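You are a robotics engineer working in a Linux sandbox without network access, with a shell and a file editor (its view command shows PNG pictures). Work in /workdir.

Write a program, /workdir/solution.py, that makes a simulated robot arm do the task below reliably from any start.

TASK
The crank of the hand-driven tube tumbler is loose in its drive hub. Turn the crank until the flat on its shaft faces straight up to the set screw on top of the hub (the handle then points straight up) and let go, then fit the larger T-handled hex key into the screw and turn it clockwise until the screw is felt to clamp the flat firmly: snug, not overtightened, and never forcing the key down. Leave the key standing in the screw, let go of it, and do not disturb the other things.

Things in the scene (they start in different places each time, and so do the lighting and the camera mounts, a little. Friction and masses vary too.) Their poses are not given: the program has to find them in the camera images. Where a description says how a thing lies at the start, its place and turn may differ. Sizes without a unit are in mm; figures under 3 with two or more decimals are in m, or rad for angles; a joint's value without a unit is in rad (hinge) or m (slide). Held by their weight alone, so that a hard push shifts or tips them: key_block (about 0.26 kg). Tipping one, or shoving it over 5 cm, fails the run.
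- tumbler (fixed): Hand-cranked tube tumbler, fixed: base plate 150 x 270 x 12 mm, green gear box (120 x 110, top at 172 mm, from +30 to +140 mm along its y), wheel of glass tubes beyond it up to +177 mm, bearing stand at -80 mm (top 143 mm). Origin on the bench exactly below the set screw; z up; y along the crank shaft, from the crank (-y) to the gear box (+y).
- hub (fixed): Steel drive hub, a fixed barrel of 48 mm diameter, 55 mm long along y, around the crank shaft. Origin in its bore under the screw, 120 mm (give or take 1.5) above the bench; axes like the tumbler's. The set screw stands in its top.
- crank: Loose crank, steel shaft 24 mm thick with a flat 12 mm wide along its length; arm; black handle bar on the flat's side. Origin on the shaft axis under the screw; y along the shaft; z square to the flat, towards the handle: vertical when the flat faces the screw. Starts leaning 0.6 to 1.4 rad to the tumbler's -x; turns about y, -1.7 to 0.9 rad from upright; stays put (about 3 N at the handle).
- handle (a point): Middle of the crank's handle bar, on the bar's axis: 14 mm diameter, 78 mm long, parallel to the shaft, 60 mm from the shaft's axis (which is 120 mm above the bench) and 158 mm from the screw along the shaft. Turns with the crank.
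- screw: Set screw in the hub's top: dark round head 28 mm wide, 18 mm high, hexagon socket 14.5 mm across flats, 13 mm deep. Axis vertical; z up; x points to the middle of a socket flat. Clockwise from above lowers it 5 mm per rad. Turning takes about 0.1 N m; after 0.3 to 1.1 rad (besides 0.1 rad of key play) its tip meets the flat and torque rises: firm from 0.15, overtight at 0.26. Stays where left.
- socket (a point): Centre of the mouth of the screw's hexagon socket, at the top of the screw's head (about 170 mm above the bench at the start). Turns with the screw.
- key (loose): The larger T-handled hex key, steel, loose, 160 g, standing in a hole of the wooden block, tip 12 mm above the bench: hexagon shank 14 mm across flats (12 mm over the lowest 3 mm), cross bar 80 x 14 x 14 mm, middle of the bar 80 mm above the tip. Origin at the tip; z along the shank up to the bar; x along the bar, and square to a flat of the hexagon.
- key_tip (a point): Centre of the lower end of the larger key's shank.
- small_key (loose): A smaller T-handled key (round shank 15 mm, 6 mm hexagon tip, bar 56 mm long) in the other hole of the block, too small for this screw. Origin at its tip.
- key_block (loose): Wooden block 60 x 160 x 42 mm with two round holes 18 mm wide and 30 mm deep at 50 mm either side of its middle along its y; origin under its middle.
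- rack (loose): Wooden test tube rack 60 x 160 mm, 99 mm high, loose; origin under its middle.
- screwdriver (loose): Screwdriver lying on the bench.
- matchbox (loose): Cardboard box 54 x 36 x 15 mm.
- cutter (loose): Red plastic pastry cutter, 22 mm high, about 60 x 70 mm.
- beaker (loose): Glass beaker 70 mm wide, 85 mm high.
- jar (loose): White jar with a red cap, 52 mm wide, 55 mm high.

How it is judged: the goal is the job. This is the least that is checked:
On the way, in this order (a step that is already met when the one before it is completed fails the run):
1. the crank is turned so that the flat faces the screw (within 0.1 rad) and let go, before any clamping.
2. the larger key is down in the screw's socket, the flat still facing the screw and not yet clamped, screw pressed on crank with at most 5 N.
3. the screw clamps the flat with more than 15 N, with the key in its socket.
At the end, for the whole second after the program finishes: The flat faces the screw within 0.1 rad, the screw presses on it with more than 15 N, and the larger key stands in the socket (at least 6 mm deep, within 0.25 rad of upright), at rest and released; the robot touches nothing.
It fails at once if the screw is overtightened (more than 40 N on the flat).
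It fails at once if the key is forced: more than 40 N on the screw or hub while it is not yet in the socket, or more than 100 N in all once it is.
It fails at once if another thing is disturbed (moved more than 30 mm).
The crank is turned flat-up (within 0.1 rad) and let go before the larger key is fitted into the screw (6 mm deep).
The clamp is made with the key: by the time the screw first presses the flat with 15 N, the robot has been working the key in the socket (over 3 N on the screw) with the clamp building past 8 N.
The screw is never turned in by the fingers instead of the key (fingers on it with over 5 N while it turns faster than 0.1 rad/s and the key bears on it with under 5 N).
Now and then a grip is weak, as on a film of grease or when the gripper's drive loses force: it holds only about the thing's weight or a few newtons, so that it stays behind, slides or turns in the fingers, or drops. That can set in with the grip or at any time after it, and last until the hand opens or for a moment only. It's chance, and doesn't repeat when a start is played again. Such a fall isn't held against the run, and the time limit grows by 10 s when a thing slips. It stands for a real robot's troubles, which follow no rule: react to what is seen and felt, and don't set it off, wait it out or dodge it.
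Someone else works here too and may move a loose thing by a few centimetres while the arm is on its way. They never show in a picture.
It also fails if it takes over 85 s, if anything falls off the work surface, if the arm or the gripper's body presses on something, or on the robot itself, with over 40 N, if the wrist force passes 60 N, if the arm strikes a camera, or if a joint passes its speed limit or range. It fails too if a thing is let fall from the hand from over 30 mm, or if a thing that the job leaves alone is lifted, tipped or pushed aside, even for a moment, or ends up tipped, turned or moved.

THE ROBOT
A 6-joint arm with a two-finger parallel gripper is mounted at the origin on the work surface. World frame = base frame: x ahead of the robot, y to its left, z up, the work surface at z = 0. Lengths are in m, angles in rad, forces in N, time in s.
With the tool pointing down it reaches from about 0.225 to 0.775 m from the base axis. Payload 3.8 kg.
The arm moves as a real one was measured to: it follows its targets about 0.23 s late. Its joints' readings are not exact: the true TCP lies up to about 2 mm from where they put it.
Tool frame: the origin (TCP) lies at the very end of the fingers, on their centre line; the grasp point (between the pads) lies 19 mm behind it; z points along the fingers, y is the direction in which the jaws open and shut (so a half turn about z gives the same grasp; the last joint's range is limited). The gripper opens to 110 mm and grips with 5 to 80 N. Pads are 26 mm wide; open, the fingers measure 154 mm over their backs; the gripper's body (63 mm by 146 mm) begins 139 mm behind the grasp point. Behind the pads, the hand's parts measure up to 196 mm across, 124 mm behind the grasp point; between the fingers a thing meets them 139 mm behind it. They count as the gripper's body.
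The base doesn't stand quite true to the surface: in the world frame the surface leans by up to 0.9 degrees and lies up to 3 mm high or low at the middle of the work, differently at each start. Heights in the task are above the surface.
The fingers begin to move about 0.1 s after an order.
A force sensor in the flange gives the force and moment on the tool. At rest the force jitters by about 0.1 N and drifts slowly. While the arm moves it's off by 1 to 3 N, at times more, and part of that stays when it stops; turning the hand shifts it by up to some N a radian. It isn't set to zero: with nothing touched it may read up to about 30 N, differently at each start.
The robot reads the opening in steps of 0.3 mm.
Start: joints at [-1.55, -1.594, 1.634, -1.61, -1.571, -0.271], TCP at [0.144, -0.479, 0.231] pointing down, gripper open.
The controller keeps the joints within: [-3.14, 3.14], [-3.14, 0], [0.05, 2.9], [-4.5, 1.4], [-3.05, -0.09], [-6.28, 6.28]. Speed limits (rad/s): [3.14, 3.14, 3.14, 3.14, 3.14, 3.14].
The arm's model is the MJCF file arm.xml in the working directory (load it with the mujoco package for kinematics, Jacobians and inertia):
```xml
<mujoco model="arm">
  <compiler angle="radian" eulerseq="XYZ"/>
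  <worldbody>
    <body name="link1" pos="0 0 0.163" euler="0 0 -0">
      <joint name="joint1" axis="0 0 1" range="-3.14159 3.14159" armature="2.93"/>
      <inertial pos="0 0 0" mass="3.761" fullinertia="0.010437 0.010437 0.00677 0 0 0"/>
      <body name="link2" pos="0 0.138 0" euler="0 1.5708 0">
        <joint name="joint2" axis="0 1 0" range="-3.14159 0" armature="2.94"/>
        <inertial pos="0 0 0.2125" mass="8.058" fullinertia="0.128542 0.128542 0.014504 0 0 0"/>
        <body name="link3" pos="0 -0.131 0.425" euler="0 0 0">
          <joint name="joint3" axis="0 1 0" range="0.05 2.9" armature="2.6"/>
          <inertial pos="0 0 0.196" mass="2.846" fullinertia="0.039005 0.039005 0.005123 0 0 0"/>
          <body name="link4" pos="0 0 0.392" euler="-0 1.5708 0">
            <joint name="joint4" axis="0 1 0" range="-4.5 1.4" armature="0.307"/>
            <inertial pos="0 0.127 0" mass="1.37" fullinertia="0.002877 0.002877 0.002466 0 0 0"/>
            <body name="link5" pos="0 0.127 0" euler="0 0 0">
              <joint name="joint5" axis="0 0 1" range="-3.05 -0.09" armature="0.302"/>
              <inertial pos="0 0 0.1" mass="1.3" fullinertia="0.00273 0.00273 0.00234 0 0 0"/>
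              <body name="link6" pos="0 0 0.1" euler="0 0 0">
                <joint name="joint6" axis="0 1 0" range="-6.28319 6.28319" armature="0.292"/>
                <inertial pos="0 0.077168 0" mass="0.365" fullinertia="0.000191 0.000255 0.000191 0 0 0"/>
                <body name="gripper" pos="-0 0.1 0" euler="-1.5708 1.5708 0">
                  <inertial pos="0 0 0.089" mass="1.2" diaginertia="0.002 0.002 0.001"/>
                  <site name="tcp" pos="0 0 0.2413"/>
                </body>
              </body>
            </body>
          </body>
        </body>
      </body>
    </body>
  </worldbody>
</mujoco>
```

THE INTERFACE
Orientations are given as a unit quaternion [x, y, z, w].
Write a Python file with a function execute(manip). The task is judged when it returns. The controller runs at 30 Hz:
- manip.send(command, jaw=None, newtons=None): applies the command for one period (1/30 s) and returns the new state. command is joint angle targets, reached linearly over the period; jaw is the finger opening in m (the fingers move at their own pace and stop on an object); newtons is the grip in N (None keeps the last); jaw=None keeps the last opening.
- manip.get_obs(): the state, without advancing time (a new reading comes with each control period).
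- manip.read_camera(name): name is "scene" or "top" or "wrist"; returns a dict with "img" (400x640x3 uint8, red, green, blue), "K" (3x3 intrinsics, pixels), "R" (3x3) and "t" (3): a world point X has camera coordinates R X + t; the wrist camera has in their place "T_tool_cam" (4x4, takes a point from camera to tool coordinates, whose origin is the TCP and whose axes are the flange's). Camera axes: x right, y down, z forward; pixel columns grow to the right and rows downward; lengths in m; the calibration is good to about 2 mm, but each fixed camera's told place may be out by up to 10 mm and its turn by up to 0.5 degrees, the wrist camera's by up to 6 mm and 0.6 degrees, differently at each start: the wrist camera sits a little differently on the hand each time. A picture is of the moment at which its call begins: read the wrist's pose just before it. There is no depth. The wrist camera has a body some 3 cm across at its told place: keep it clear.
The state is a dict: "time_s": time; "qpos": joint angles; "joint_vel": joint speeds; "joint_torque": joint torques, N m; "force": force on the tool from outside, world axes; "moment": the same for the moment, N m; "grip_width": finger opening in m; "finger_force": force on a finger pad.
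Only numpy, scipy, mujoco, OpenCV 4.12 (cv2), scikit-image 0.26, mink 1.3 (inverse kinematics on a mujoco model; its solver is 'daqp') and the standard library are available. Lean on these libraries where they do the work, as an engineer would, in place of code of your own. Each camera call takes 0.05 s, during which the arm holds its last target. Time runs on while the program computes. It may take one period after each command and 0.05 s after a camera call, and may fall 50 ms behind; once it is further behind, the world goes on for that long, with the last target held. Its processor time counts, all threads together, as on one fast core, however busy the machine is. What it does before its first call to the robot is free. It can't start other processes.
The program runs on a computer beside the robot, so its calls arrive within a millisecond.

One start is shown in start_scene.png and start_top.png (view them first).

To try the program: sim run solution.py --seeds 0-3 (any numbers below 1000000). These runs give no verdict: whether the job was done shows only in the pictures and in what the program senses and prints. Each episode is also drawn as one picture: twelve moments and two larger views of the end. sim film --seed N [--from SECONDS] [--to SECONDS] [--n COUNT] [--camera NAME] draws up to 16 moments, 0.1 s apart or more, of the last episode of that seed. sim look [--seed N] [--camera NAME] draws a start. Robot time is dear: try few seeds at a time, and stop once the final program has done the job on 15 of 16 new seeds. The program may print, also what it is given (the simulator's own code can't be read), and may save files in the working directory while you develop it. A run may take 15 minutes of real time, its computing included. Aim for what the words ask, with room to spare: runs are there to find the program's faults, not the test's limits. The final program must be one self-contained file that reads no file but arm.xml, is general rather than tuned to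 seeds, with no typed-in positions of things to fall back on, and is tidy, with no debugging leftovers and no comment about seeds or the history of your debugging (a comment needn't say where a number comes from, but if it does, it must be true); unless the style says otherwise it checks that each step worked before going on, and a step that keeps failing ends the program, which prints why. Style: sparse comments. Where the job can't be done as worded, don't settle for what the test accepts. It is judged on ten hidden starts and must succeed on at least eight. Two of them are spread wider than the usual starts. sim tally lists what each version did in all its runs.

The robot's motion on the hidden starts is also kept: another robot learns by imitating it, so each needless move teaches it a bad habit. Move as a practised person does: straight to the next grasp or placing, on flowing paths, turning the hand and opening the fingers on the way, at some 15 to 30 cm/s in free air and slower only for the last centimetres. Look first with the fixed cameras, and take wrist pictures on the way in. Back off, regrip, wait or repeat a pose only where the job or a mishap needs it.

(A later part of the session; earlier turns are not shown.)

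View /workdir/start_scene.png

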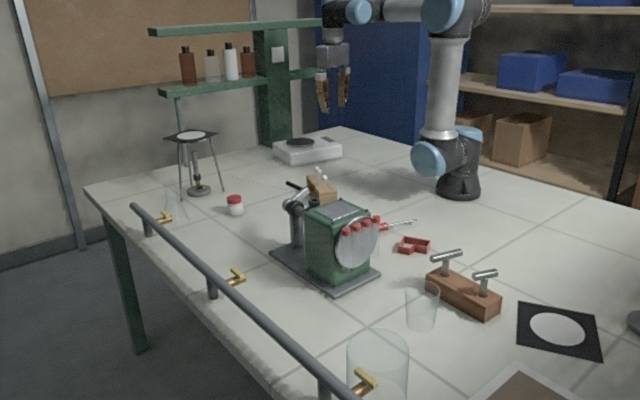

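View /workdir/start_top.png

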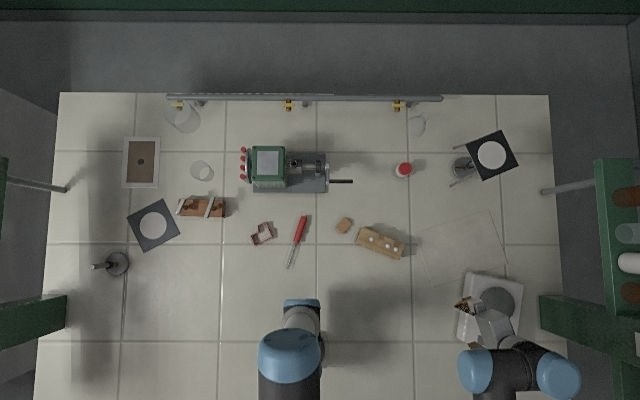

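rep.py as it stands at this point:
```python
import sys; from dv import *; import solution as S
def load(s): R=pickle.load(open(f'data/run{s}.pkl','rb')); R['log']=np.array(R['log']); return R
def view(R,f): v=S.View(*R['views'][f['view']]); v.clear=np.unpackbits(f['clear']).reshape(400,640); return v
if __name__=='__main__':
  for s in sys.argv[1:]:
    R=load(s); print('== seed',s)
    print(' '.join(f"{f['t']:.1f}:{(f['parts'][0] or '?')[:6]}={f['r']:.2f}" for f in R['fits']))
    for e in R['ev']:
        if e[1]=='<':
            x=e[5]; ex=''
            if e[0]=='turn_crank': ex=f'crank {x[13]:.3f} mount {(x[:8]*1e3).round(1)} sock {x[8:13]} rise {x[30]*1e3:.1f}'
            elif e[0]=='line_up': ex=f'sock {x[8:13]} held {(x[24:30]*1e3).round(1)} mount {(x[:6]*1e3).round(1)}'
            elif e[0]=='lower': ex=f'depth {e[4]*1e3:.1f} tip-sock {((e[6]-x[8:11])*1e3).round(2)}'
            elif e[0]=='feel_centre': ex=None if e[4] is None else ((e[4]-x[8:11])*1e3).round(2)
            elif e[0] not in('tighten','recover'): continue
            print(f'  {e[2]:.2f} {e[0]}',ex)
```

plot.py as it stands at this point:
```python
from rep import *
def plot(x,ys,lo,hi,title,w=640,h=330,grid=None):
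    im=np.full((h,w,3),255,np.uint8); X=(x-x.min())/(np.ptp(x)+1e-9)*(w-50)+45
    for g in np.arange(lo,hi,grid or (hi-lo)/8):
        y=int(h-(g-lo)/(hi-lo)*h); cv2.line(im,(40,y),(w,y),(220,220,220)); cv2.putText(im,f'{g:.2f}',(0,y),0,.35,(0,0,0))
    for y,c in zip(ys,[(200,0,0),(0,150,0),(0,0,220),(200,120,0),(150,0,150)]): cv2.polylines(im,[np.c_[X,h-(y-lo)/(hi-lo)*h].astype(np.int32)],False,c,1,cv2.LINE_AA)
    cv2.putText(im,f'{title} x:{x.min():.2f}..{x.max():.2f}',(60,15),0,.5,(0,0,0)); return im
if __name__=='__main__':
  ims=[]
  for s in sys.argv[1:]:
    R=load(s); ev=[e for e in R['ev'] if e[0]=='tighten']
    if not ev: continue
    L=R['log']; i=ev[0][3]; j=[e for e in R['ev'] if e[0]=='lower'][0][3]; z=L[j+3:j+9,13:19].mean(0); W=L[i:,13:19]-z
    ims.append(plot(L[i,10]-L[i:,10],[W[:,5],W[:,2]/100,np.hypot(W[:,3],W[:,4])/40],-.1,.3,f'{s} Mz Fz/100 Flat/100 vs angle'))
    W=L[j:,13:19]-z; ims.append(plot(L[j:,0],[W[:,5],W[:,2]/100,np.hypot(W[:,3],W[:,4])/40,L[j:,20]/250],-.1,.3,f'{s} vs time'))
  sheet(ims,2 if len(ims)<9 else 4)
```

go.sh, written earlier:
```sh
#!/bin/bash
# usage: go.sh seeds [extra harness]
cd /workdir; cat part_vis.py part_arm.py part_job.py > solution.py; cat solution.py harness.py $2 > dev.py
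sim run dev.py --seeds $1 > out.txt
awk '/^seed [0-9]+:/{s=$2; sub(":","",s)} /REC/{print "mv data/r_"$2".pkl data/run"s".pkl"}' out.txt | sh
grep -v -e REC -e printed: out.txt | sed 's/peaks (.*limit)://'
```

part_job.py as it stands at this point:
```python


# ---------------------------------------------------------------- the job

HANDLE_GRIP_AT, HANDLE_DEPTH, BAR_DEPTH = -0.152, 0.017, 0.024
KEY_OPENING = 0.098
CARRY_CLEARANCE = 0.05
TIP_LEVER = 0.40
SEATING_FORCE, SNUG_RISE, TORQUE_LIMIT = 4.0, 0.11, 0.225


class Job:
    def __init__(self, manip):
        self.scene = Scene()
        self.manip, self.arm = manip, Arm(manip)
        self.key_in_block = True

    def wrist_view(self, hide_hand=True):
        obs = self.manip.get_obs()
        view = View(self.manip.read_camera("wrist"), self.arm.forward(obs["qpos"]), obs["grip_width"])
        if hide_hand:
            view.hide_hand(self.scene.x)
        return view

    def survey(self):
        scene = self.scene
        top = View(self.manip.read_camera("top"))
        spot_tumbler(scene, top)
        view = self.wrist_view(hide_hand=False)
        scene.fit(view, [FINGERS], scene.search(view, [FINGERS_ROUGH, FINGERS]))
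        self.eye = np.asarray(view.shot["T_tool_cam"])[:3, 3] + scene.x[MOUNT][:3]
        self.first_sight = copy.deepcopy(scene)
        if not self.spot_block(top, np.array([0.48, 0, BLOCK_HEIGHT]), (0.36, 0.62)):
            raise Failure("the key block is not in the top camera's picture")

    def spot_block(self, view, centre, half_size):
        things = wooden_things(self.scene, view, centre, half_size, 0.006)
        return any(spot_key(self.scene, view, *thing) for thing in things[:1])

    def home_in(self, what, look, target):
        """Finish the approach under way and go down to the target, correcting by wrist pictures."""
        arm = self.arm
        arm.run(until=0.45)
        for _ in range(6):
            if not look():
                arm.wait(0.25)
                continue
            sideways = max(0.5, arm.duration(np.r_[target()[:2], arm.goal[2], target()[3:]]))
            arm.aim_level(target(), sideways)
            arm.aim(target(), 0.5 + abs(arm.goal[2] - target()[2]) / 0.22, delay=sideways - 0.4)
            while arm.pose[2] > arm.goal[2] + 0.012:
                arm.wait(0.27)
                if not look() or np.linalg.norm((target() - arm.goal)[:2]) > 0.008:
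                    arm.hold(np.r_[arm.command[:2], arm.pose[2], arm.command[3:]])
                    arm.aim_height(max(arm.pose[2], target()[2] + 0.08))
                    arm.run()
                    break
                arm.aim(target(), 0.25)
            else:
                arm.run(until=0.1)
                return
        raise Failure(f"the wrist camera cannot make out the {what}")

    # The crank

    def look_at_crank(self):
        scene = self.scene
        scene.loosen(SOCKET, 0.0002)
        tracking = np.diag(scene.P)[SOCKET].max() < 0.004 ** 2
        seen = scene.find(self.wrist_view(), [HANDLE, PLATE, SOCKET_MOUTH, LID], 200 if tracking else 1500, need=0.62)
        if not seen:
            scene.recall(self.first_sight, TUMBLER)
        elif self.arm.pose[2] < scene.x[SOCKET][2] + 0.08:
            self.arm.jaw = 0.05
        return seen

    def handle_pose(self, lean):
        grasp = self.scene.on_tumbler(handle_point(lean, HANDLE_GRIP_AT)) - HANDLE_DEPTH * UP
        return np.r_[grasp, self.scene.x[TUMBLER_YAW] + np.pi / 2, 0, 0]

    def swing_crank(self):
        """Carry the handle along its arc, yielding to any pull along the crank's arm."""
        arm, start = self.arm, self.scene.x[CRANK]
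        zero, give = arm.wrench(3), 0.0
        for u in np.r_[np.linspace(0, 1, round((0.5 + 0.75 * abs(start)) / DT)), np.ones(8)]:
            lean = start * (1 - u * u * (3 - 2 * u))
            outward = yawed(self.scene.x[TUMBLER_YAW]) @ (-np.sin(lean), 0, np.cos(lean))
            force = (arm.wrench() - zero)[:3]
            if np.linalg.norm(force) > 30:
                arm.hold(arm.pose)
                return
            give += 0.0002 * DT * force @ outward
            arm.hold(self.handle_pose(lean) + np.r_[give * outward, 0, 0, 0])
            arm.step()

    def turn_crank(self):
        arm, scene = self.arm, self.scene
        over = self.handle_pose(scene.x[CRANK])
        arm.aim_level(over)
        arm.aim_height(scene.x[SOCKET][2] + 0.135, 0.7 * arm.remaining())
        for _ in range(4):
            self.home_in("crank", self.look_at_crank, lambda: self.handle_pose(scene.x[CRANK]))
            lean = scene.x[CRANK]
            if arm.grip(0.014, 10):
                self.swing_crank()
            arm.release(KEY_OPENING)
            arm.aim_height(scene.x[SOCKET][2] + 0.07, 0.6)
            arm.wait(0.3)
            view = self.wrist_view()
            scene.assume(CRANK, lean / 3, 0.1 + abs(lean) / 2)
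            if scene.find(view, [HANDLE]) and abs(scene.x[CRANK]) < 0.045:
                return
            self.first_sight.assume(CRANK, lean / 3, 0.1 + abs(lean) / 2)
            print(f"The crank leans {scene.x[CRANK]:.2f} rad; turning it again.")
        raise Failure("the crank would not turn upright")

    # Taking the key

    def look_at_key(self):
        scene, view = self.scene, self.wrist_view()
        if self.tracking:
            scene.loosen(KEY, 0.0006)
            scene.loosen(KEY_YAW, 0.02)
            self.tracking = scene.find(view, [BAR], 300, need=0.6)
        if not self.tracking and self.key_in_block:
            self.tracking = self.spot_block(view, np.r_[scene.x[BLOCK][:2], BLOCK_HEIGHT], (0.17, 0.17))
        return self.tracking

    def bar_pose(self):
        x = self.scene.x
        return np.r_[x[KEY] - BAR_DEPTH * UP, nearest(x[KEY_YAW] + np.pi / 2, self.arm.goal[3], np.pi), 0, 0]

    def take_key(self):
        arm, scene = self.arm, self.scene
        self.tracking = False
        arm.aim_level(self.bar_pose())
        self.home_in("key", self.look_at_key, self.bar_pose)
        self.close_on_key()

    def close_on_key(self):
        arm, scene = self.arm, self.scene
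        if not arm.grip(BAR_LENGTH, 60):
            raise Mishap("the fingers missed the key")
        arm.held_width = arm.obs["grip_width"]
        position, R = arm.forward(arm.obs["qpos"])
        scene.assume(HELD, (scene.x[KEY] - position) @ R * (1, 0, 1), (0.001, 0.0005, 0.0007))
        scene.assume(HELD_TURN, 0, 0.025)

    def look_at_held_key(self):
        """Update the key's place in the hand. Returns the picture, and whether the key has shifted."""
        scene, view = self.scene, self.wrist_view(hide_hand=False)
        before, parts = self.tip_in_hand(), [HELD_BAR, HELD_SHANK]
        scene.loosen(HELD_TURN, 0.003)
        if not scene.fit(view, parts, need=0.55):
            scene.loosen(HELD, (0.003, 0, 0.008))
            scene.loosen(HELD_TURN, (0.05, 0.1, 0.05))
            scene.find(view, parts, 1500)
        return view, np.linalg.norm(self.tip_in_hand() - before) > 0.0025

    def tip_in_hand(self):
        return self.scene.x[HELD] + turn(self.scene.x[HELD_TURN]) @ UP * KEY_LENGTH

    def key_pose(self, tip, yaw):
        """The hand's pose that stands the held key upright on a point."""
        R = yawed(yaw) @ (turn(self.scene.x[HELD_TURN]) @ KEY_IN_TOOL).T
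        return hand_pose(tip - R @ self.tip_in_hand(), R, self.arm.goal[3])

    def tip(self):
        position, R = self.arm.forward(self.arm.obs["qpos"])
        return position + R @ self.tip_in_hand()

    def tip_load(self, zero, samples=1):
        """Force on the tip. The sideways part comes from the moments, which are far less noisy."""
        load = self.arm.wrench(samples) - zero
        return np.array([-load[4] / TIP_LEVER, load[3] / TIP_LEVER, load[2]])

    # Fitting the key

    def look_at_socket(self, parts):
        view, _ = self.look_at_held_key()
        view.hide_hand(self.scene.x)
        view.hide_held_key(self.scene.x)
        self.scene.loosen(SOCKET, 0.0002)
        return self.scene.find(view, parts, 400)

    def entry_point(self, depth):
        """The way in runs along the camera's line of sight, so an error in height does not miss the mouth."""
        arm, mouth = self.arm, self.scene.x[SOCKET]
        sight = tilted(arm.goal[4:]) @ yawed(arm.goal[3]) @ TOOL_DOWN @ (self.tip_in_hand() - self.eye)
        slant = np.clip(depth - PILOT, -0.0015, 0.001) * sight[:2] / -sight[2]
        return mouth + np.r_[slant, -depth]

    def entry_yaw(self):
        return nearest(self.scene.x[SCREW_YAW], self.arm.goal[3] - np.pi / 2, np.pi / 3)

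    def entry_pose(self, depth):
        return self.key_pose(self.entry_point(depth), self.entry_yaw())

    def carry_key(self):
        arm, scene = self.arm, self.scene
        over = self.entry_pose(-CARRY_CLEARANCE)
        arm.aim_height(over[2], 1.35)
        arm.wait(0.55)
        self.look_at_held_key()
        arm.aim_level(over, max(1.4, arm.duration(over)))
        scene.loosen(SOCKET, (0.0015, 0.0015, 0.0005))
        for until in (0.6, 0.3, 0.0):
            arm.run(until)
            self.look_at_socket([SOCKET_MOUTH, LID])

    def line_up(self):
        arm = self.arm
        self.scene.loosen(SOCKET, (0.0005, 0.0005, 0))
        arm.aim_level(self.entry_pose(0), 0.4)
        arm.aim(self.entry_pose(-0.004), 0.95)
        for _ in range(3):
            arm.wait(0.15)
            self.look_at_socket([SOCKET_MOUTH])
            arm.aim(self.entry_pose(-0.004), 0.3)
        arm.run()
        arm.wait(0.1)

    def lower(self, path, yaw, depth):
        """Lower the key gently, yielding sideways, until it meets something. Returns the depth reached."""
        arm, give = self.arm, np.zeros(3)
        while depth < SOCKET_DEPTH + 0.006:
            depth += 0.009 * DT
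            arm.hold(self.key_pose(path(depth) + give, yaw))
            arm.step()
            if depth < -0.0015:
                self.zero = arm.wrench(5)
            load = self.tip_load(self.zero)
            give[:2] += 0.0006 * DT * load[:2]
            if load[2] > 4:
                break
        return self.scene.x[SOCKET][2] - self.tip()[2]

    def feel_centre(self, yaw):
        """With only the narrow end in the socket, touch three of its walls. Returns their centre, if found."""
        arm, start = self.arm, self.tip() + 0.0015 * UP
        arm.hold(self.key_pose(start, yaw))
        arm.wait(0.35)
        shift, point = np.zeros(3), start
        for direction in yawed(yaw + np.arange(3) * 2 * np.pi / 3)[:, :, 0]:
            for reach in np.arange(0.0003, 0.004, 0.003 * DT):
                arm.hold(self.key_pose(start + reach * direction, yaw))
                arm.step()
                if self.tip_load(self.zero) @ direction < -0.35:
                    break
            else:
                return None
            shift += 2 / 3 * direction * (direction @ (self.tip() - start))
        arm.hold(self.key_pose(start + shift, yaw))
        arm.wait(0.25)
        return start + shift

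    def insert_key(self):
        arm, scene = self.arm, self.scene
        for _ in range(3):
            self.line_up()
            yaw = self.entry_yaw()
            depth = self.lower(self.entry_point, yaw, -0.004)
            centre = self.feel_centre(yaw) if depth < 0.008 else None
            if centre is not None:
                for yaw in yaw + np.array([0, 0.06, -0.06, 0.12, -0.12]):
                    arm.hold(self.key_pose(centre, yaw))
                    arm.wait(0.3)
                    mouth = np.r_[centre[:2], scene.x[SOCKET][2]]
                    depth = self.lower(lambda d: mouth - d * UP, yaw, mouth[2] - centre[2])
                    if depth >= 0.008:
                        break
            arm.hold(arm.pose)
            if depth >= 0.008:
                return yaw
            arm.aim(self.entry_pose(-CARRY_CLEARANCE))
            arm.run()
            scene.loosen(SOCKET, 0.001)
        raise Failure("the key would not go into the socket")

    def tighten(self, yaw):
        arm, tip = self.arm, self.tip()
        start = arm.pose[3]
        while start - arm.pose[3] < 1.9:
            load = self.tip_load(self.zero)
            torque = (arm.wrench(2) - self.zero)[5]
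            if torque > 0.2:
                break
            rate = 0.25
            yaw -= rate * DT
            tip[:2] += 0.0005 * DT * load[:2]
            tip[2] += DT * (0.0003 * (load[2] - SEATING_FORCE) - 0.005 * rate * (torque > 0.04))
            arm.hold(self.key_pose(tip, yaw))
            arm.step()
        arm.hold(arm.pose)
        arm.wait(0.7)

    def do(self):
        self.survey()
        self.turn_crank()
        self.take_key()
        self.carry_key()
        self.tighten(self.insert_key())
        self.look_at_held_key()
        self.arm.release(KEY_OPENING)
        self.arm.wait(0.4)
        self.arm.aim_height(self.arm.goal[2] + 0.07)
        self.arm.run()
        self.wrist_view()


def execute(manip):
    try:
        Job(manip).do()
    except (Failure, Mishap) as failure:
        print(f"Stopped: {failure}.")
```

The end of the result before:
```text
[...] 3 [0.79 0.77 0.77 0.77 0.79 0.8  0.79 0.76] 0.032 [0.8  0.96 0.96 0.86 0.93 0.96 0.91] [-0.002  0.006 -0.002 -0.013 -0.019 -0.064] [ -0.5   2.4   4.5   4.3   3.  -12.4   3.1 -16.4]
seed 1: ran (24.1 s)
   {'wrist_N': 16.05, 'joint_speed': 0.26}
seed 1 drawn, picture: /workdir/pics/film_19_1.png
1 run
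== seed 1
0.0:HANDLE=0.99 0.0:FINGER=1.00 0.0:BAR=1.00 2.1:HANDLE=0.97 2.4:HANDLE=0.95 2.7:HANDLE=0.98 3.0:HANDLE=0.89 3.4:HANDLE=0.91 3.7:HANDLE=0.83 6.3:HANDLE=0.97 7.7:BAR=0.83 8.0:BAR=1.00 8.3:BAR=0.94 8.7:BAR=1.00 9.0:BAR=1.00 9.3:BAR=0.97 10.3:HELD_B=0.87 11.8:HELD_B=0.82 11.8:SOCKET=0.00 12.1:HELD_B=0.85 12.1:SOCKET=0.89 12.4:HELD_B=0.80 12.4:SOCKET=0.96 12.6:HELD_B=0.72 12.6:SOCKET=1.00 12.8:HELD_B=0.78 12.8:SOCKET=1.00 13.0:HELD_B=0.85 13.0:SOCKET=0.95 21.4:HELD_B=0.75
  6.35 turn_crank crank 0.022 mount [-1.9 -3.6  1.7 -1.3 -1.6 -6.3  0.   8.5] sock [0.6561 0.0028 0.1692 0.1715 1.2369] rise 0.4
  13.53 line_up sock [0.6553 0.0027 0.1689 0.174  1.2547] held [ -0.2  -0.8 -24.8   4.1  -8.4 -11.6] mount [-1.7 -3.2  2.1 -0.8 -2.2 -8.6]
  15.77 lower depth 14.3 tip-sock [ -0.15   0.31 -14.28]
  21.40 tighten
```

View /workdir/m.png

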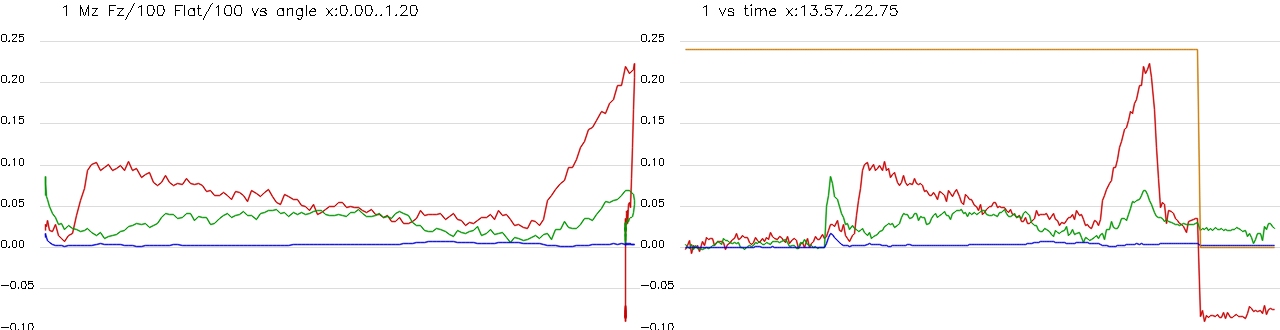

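```bash
cd /workdir; export OMP_NUM_THREADS=1; python - <<'E'
s=open('part_job.py').read()
def rep(a,b):
    global s
    assert a in s,a
    s=s.replace(a,b)
s=s[:s.index("    def tighten")]+'''    # Tightening

    def tighten(self, yaw):
        """Turn clockwise, following the screw down, until the torque has risen. Returns the highest reading."""
        arm, scene, tip = self.arm, self.scene, self.tip()
        start, gauge = arm.pose[3], ClampGauge(self.running_torque)
        held, next_look = scene.x.copy(), arm.now() + 0.6
        while True:
            angle, load = start - arm.pose[3], self.tip_load(self.zero)
            rise = gauge.rise(angle, (arm.wrench(2) - self.zero)[5])
            self.running_torque = gauge.running
            if rise > SNUG_RISE:
                break
            if angle > 1.7:
                raise Mishap("the key turns without clamping")
            if gauge.free_turning and rise < -0.05 or abs(arm.obs["grip_width"] - arm.held_width) > 0.0015:
                raise Mishap("the grip gave way")
            if arm.now() > next_look and rise < 0.02:
                next_look = arm.now() + 0.6
                self.look_at_held_key()
                if abs(scene.x - held)[HELD].max() > 0.003 or abs(scene.x - held)[HELD_TURN].max() > 0.08:
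                    raise Mishap("the key slid in the fingers")
            to_go = (SNUG_RISE + 0.005 - rise) / CLAMP_STIFFNESS - (arm.pose[3] - arm.goal[3])
            rate = np.clip(8 * to_go, 0.03, 0.33)
            feed = SCREW_LEAD * rate * gauge.engaged * (1 if rise < 0.02 else 0.3)
            yaw -= rate * DT
            tip += DT * np.r_[0.0005 * load[:2], 0.0003 * (load[2] - SEATING_FORCE) - feed]
            arm.hold(self.key_pose(tip, yaw))
            arm.step()
        arm.hold(np.r_[arm.goal[:3], arm.pose[3], arm.goal[4:]])
        peak = arm.wrench(2)[5]
        for _ in range(4):
            arm.step()
            peak = max(peak, arm.wrench(2)[5])
        return peak

    def let_go(self, peak):
        """With the hand open the sensor shows its own offset, and so the torque that was really reached."""
        arm = self.arm
        arm.release(KEY_OPENING)
        arm.wait(0.1)
        torque = peak - arm.wrench(3)[5]
        if torque < max(FIRM_TORQUE + 0.015, (self.running_torque or NOMINAL_TORQUE) + 0.08):
            raise Mishap(f"the screw took only {torque:.2f} N m")
        arm.aim_height(arm.goal[2] + 0.06)
        arm.run()
        arm.wait(0.2)
        if not self.spot_key_in_socket(self.wrist_view()):
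            raise Failure("the screw is tight, but the key is not seen standing in it")
        print(f"The screw is snug at {torque:.2f} N m and the key stands in it.")

    # Mishaps

    def spot_key_in_socket(self, view):
        scene = self.scene
        scene.assume(KEY, scene.x[SOCKET] + (KEY_LENGTH - SOCKET_DEPTH) * UP, (0.002, 0.002, 0.004))
        scene.assume(KEY_YAW, self.arm.pose[3] - np.pi / 2, 0.2)
        scene.assume(KEY_TILT, 0, 0.005)
        return scene.find(view, [BAR], need=0.6)

    def regrip_in_socket(self):
        arm, scene = self.arm, self.scene
        arm.hold(arm.pose)
        arm.release(KEY_OPENING)
        arm.wait(0.15)
        if not self.spot_key_in_socket(self.wrist_view()):
            return None
        bar = np.r_[scene.x[SOCKET][:2], self.bar_pose()[2:]]
        arm.aim(bar)
        arm.run()
        arm.wait(0.3)
        self.zero = arm.wrench(5)
        self.close_on_key()
        self.look_at_held_key()
        bar_axis = held_frame(scene.x[None], self.wrist_view(False))[1][0, :, 0]
        return np.arctan2(bar_axis[1], bar_axis[0])

    def do(self):
        arm = self.arm
        self.survey()
        self.turn_crank()
        yaw = None
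        for _ in range(6):
            try:
                if yaw is not None:
                    yaw = self.regrip_in_socket()
                if yaw is None:
                    self.take_key()
                    self.carry_key()
                    yaw = self.insert_key()
                return self.let_go(self.tighten(yaw))
            except Mishap as mishap:
                print(f"At {arm.now():.1f} s {mishap}; trying again.")
                arm.hold(arm.pose)
                arm.release(KEY_OPENING)
        raise Failure("too many mishaps with the key")


def execute(manip):
    try:
        Job(manip).do()
    except Failure as failure:
        print(f"Stopped: {failure}.")
'''
rep('''SEATING_FORCE, SNUG_RISE, TORQUE_LIMIT = 4.0, 0.11, 0.225
''','''SEATING_FORCE, SCREW_LEAD = 4.5, 0.005
NOMINAL_TORQUE, FIRM_TORQUE, SNUG_RISE, CLAMP_STIFFNESS = 0.1, 0.15, 0.105, 1.1


class ClampGauge:
    """Torque above that of free turning. The sensor drifts as the hand turns, so that level is tracked."""

    def __init__(self, running):
        self.running, self.angles, self.torques = running, [], []
        self.engaged = self.free_turning = False

    def rise(self, angle, torque):
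        self.engaged = self.engaged or torque > 0.04
        level = self.running or NOMINAL_TORQUE
        if not self.engaged:
            return min(0, torque - level)
        self.angles.append(angle)
        self.torques.append(torque)
        a, t = np.maximum.accumulate(self.angles), np.array(self.torques)
        free = (a > a[0] + 0.03) & (a < angle - 0.07) & (abs(np.interp(a + 0.07, a, t) - t) < 0.03)
        self.free_turning = free.sum() >= 6
        if self.free_turning:
            a, t = a[free][-40:], t[free][-40:]
            self.running = self.running or t.mean()
            slope = (a - a.mean()) @ t / (len(a) * a.var() + 0.03)
            level = t.mean() + np.clip(slope, -0.12, 0.12) * (angle - a.mean())
        return torque - level
''')
rep("        self.key_in_block = True\n","        self.key_in_block, self.running_torque = True, None\n")
rep("depth += 0.009 * DT","depth += 0.012 * DT")
open('part_job.py','w').write(s)
E
./go.sh 0-5; python rep.py 0 1 2 3 4 5; python plot.py 0 1 2 3 4 5
```

View /workdir/m.png

```text
seed 0: ran (21.7 s)
   {'wrist_N': 16.33, 'joint_speed': 0.33}
    The screw is snug at 0.20 N m and the key stands in it.
seed 1: ran (22.12 s)
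   {'wrist_N': 16.05, 'joint_speed': 0.26}
    The screw is snug at 0.20 N m and the key stands in it.
seed 2: ran (25.52 s)
   {'wrist_N': 9.65, 'joint_speed': 0.29}
    The screw is snug at 0.20 N m and the key stands in it.
seed 3: ran (24.95 s)
   {'wrist_N': 20.02, 'joint_speed': 0.32}
    The screw is snug at 0.20 N m and the key stands in it.
seed 4: ran (22.32 s)
   {'wrist_N': 10.83, 'joint_speed': 0.32}
    At 11.3 s the key slipped out of the fingers; trying again.
    At 13.1 s the fingers missed the key; trying again.
    At 15.6 s the fingers missed the key; trying again.
    At 17.3 s the fingers missed the key; trying again.
    At 18.6 s the fingers missed the key; trying again.
    At 20.8 s the fingers missed the key; trying again.
    Stopped: too many mishaps with the key.
seed 5: ran (29.07 s)
   {'wrist_N': 24.5, 'joint_speed': 0.32}
    At 23.5 s the screw took only 0.17 N m; trying again.
    The screw is snug at 0.25 N m and the key stands in it.
seed 0 drawn, picture: /workdir/pics/film_25_0.png
seed 1 drawn, picture: /workdir/pics/film_25_1.png
seed 2 drawn, picture: /workdir/pics/film_25_2.png
seed 3 drawn, picture: /workdir/pics/film_25_3.png
seed 4 drawn, picture: /workdir/pics/film_25_4.png
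seed 5 drawn, picture: /workdir/pics/film_25_5.png
6 run
== seed 0
0.0:HANDLE=0.87 0.0:FINGER=0.97 0.0:BAR=1.00 2.1:HANDLE=0.91 2.5:HANDLE=0.91 2.8:HANDLE=0.91 3.1:HANDLE=0.92 3.4:HANDLE=0.88 3.7:HANDLE=0.85 6.3:HANDLE=1.00 7.6:BAR=0.72 7.9:BAR=0.00 7.9:BAR=0.94 8.3:BAR=0.92 8.6:BAR=0.94 8.9:BAR=0.89 9.3:BAR=1.00 9.6:BAR=0.97 9.9:BAR=1.00 10.9:HELD_B=0.92 11.8:HELD_B=0.89 11.8:SOCKET=0.86 12.1:HELD_B=0.94 12.1:SOCKET=0.95 12.4:HELD_B=0.88 12.4:SOCKET=0.87 12.6:HELD_B=0.89 12.6:SOCKET=1.00 12.7:HELD_B=0.79 12.7:SOCKET=1.00 12.9:HELD_B=0.88 12.9:SOCKET=1.00 16.0:HELD_B=0.71 16.6:HELD_B=0.79 17.3:HELD_B=0.71 17.9:HELD_B=0.77 18.5:HELD_B=0.77 20.4:BAR=0.86
  6.38 turn_crank crank 0.017 mount [-4.7  3.7  3.   6.   3.7 -8.2  4.3 -4.5] sock [ 0.7149 -0.0187  0.1739 -0.197  -0.24  ] rise -0.0
  13.47 line_up sock [ 0.7144 -0.0187  0.1729 -0.1956 -0.2324] held [ -0.6   1.1 -25.4  20.2   1.2 -14.2] mount [ -4.5   4.    3.5   6.4   2.6 -10.4]
  15.40 lower depth 16.8 tip-sock [ -0.08   0.39 -16.82]
  19.22 tighten 
== seed 1
0.0:HANDLE=0.99 0.0:FINGER=1.00 0.0:BAR=1.00 2.1:HANDLE=0.97 2.4:HANDLE=0.95 2.7:HANDLE=0.98 3.0:HANDLE=0.89 3.4:HANDLE=0.91 3.7:HANDLE=0.83 6.3:HANDLE=0.97 7.7:BAR=0.83 8.0:BAR=1.00 8.3:BAR=0.94 8.7:BAR=1.00 9.0:BAR=1.00 9.3:BAR=0.97 10.3:HELD_B=0.87 11.8:HELD_B=0.82 11.8:SOCKET=0.00 12.1:HELD_B=0.85 12.1:SOCKET=0.89 12.4:HELD_B=0.80 12.4:SOCKET=0.96 12.6:HELD_B=0.72 12.6:SOCKET=1.00 12.8:HELD_B=0.78 12.8:SOCKET=1.00 13.0:HELD_B=0.85 13.0:SOCKET=0.95 15.9:HELD_B=0.77 16.5:HELD_B=0.75 17.1:HELD_B=0.68 17.8:HELD_B=0.63 18.4:HELD_B=0.70 19.0:HELD_B=0.67 20.8:BAR=0.97
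  6.35 turn_crank crank 0.022 mount [-1.9 -3.6  1.7 -1.3 -1.6 -6.3  0.   8.5] sock [0.6561 0.0028 0.1692 0.1715 1.2369] rise 0.4
  13.53 line_up sock [0.6553 0.0027 0.1689 0.174  1.2547] held [ -0.2  -0.8 -24.8   4.1  -8.4 -11.6] mount [-1.7 -3.2  2.1 -0.8 -2.2 -8.6]
  15.27 lower depth 14.3 tip-sock [ -0.15   0.3  -14.33]
  19.63 tighten 
== seed 2
0.0:HANDLE=0.91 0.0:FINGER=0.94 0.0:BAR=0.97 2.5:HANDLE=0.93 2.8:HANDLE=0.90 3.1:HANDLE=0.92 3.4:HANDLE=0.98 3.7:HANDLE=0.90 4.0:HANDLE=0.81 6.4:HANDLE=0.93 7.9:BAR=0.89 8.2:BAR=0.89 8.5:BAR=0.92 8.8:BAR=0.97 9.2:BAR=0.97 9.5:BAR=0.97 10.5:HELD_B=0.91 12.2:HELD_B=0.94 12.2:SOCKET=0.00 12.6:HELD_B=0.89 12.6:SOCKET=0.00 12.8:HELD_B=0.95 12.8:SOCKET=0.76 13.0:HELD_B=0.97 13.0:SOCKET=1.00 13.2:HELD_B=0.97 13.2:SOCKET=0.92 13.4:HELD_B=0.98 13.4:SOCKET=1.00 19.3:HELD_B=0.85 19.9:HELD_B=0.83 20.6:HELD_B=0.88 21.2:HELD_B=0.88 21.8:HELD_B=0.83 22.4:HELD_B=0.97 24.2:BAR=1.00
  6.45 turn_crank crank 0.021 mount [ -4.9   2.7   0.4  -1.4   2.5 -15.9   5.2  -4. ] sock [0.6814 0.1149 0.1716 0.0743 0.0741] rise 0.6
  13.93 line_up sock [0.681  0.1147 0.1715 0.0736 0.0761] held [ -0.1   0.  -23.9   3.   11.9  -4.2] mount [ -4.9   2.4   0.5  -2.5   2.6 -15.1]
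  14.57 lower depth 1.1 tip-sock [ 0.   -0.27 -1.1 ]
  17.23 feel_centre [-0.17 -1.05  0.4 ]
  18.70 lower depth 11.1 tip-sock [ -0.1   -1.05 -11.07]
  23.03 tighten 
== seed 3
0.0:HANDLE=0.91 0.0:FINGER=0.94 0.0:BAR=1.00 2.1:HANDLE=0.70 2.4:HANDLE=0.91 2.7:HANDLE=0.98 3.0:HANDLE=0.96 3.4:HANDLE=0.88 3.7:HANDLE=0.91 6.5:HANDLE=0.97 8.0:BAR=0.86 8.3:BAR=1.00 8.7:BAR=0.92 9.0:BAR=0.97 9.3:BAR=0.97 9.6:BAR=0.94 10.6:HELD_B=0.86 12.5:HELD_B=0.91 12.5:SOCKET=0.95 12.8:HELD_B=0.85 12.8:SOCKET=0.56 13.1:HELD_B=0.91 13.1:SOCKET=0.62 13.3:HELD_B=0.97 13.3:SOCKET=1.00 13.5:HELD_B=0.95 13.5:SOCKET=1.00 13.7:HELD_B=0.94 13.7:SOCKET=1.00 19.9:HELD_B=0.79 20.5:HELD_B=0.76 21.1:HELD_B=0.70 21.8:HELD_B=0.79 23.6:BAR=0.97
  6.52 turn_crank crank 0.010 mount [ -0.5   2.2   4.4   4.2   2.4 -10.5   3.4 -15.6] sock [ 0.5835  0.1158  0.1685 -0.0113  1.017 ] rise -0.2
  14.20 line_up sock [ 0.583   0.1159  0.1676 -0.0107  1.0261] held [ -1.2   0.1 -25.7 -12.3   8.9   5.6] mount [ -0.4   2.2   5.4   3.4   2.3 -11.3]
  15.07 lower depth 3.8 tip-sock [-0.02  0.09 -3.77]
  17.80 feel_centre [-0.36 -0.68 -2.27]
  19.27 lower depth 13.6 tip-sock [ -0.19  -0.7  -13.6 ]
  22.47 tighten 
== seed 4
0.0:HANDLE=0.96 0.0:FINGER=0.92 0.0:BAR=0.97 2.1:HANDLE=0.00 2.4:HANDLE=0.98 2.7:HANDLE=0.88 3.0:HANDLE=0.96 3.4:HANDLE=0.68 3.7:HANDLE=0.89 4.0:HANDLE=0.91 6.4:HANDLE=1.00 8.6:BAR=0.92 8.9:BAR=0.94 9.2:BAR=0.92 9.6:BAR=0.94 9.9:BAR=0.92 10.2:BAR=0.88 11.2:HELD_B=0.00 11.2:HELD_B=0.64 11.6:BAR=0.89 11.9:BAR=0.97 12.2:BAR=0.94 12.5:BAR=0.87 13.3:BAR=0.58 15.9:BAR=1.00 17.6:BAR=0.97 18.9:BAR=0.00 19.2:BAR=0.00 19.5:BAR=0.69
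  6.47 turn_crank crank 0.011 mount [  1.1   0.9  -1.1  -1.3  -0.2  -5.1 -11.3  -0.3] sock [ 0.7059 -0.0241  0.1709 -0.1725 -0.1793] rise -1.1
== seed 5
0.0:HANDLE=0.91 0.0:FINGER=0.97 0.0:BAR=0.89 2.1:HANDLE=0.00 2.4:HANDLE=0.89 2.7:HANDLE=0.91 3.0:HANDLE=0.94 3.3:HANDLE=0.85 3.6:HANDLE=0.89 4.0:HANDLE=0.93 6.8:HANDLE=0.97 8.5:BAR=0.86 8.8:BAR=0.75 9.1:BAR=0.89 9.4:BAR=0.78 9.8:BAR=0.78 10.1:BAR=0.93 11.1:HELD_B=0.85 12.1:HELD_B=0.91 12.1:SOCKET=0.75 12.4:HELD_B=0.88 12.4:SOCKET=0.83 12.7:HELD_B=0.76 12.7:SOCKET=0.92 12.9:HELD_B=0.85 12.9:SOCKET=1.00 13.1:HELD_B=0.83 13.1:SOCKET=1.00 13.3:HELD_B=0.80 13.3:SOCKET=0.95 20.3:HELD_B=0.79 20.9:HELD_B=0.73 24.1:BAR=0.90 25.3:HELD_B=0.71 26.1:HELD_B=0.71 27.7:BAR=0.97
  6.90 turn_crank crank 0.021 mount [  4.1   1.5  -1.   -4.5   3.  -10.7   4.2  -3.8] sock [ 0.6642  0.0372  0.1693 -0.0989  0.7955] rise 0.5
  13.82 line_up sock [ 0.6621  0.0373  0.1683 -0.0927  0.8562] held [ -0.9   0.3 -26.   -8.2   7.8  -2.2] mount [  4.1   2.4   0.   -2.4   3.9 -16.1]
  14.72 lower depth 4.1 tip-sock [-0.05  0.04 -4.1 ]
  17.32 feel_centre [-0.16 -0.58 -2.6 ]
  18.75 lower depth 13.7 tip-sock [ -0.05  -0.35 -13.7 ]
  23.12 tighten 
  26.58 tighten
```

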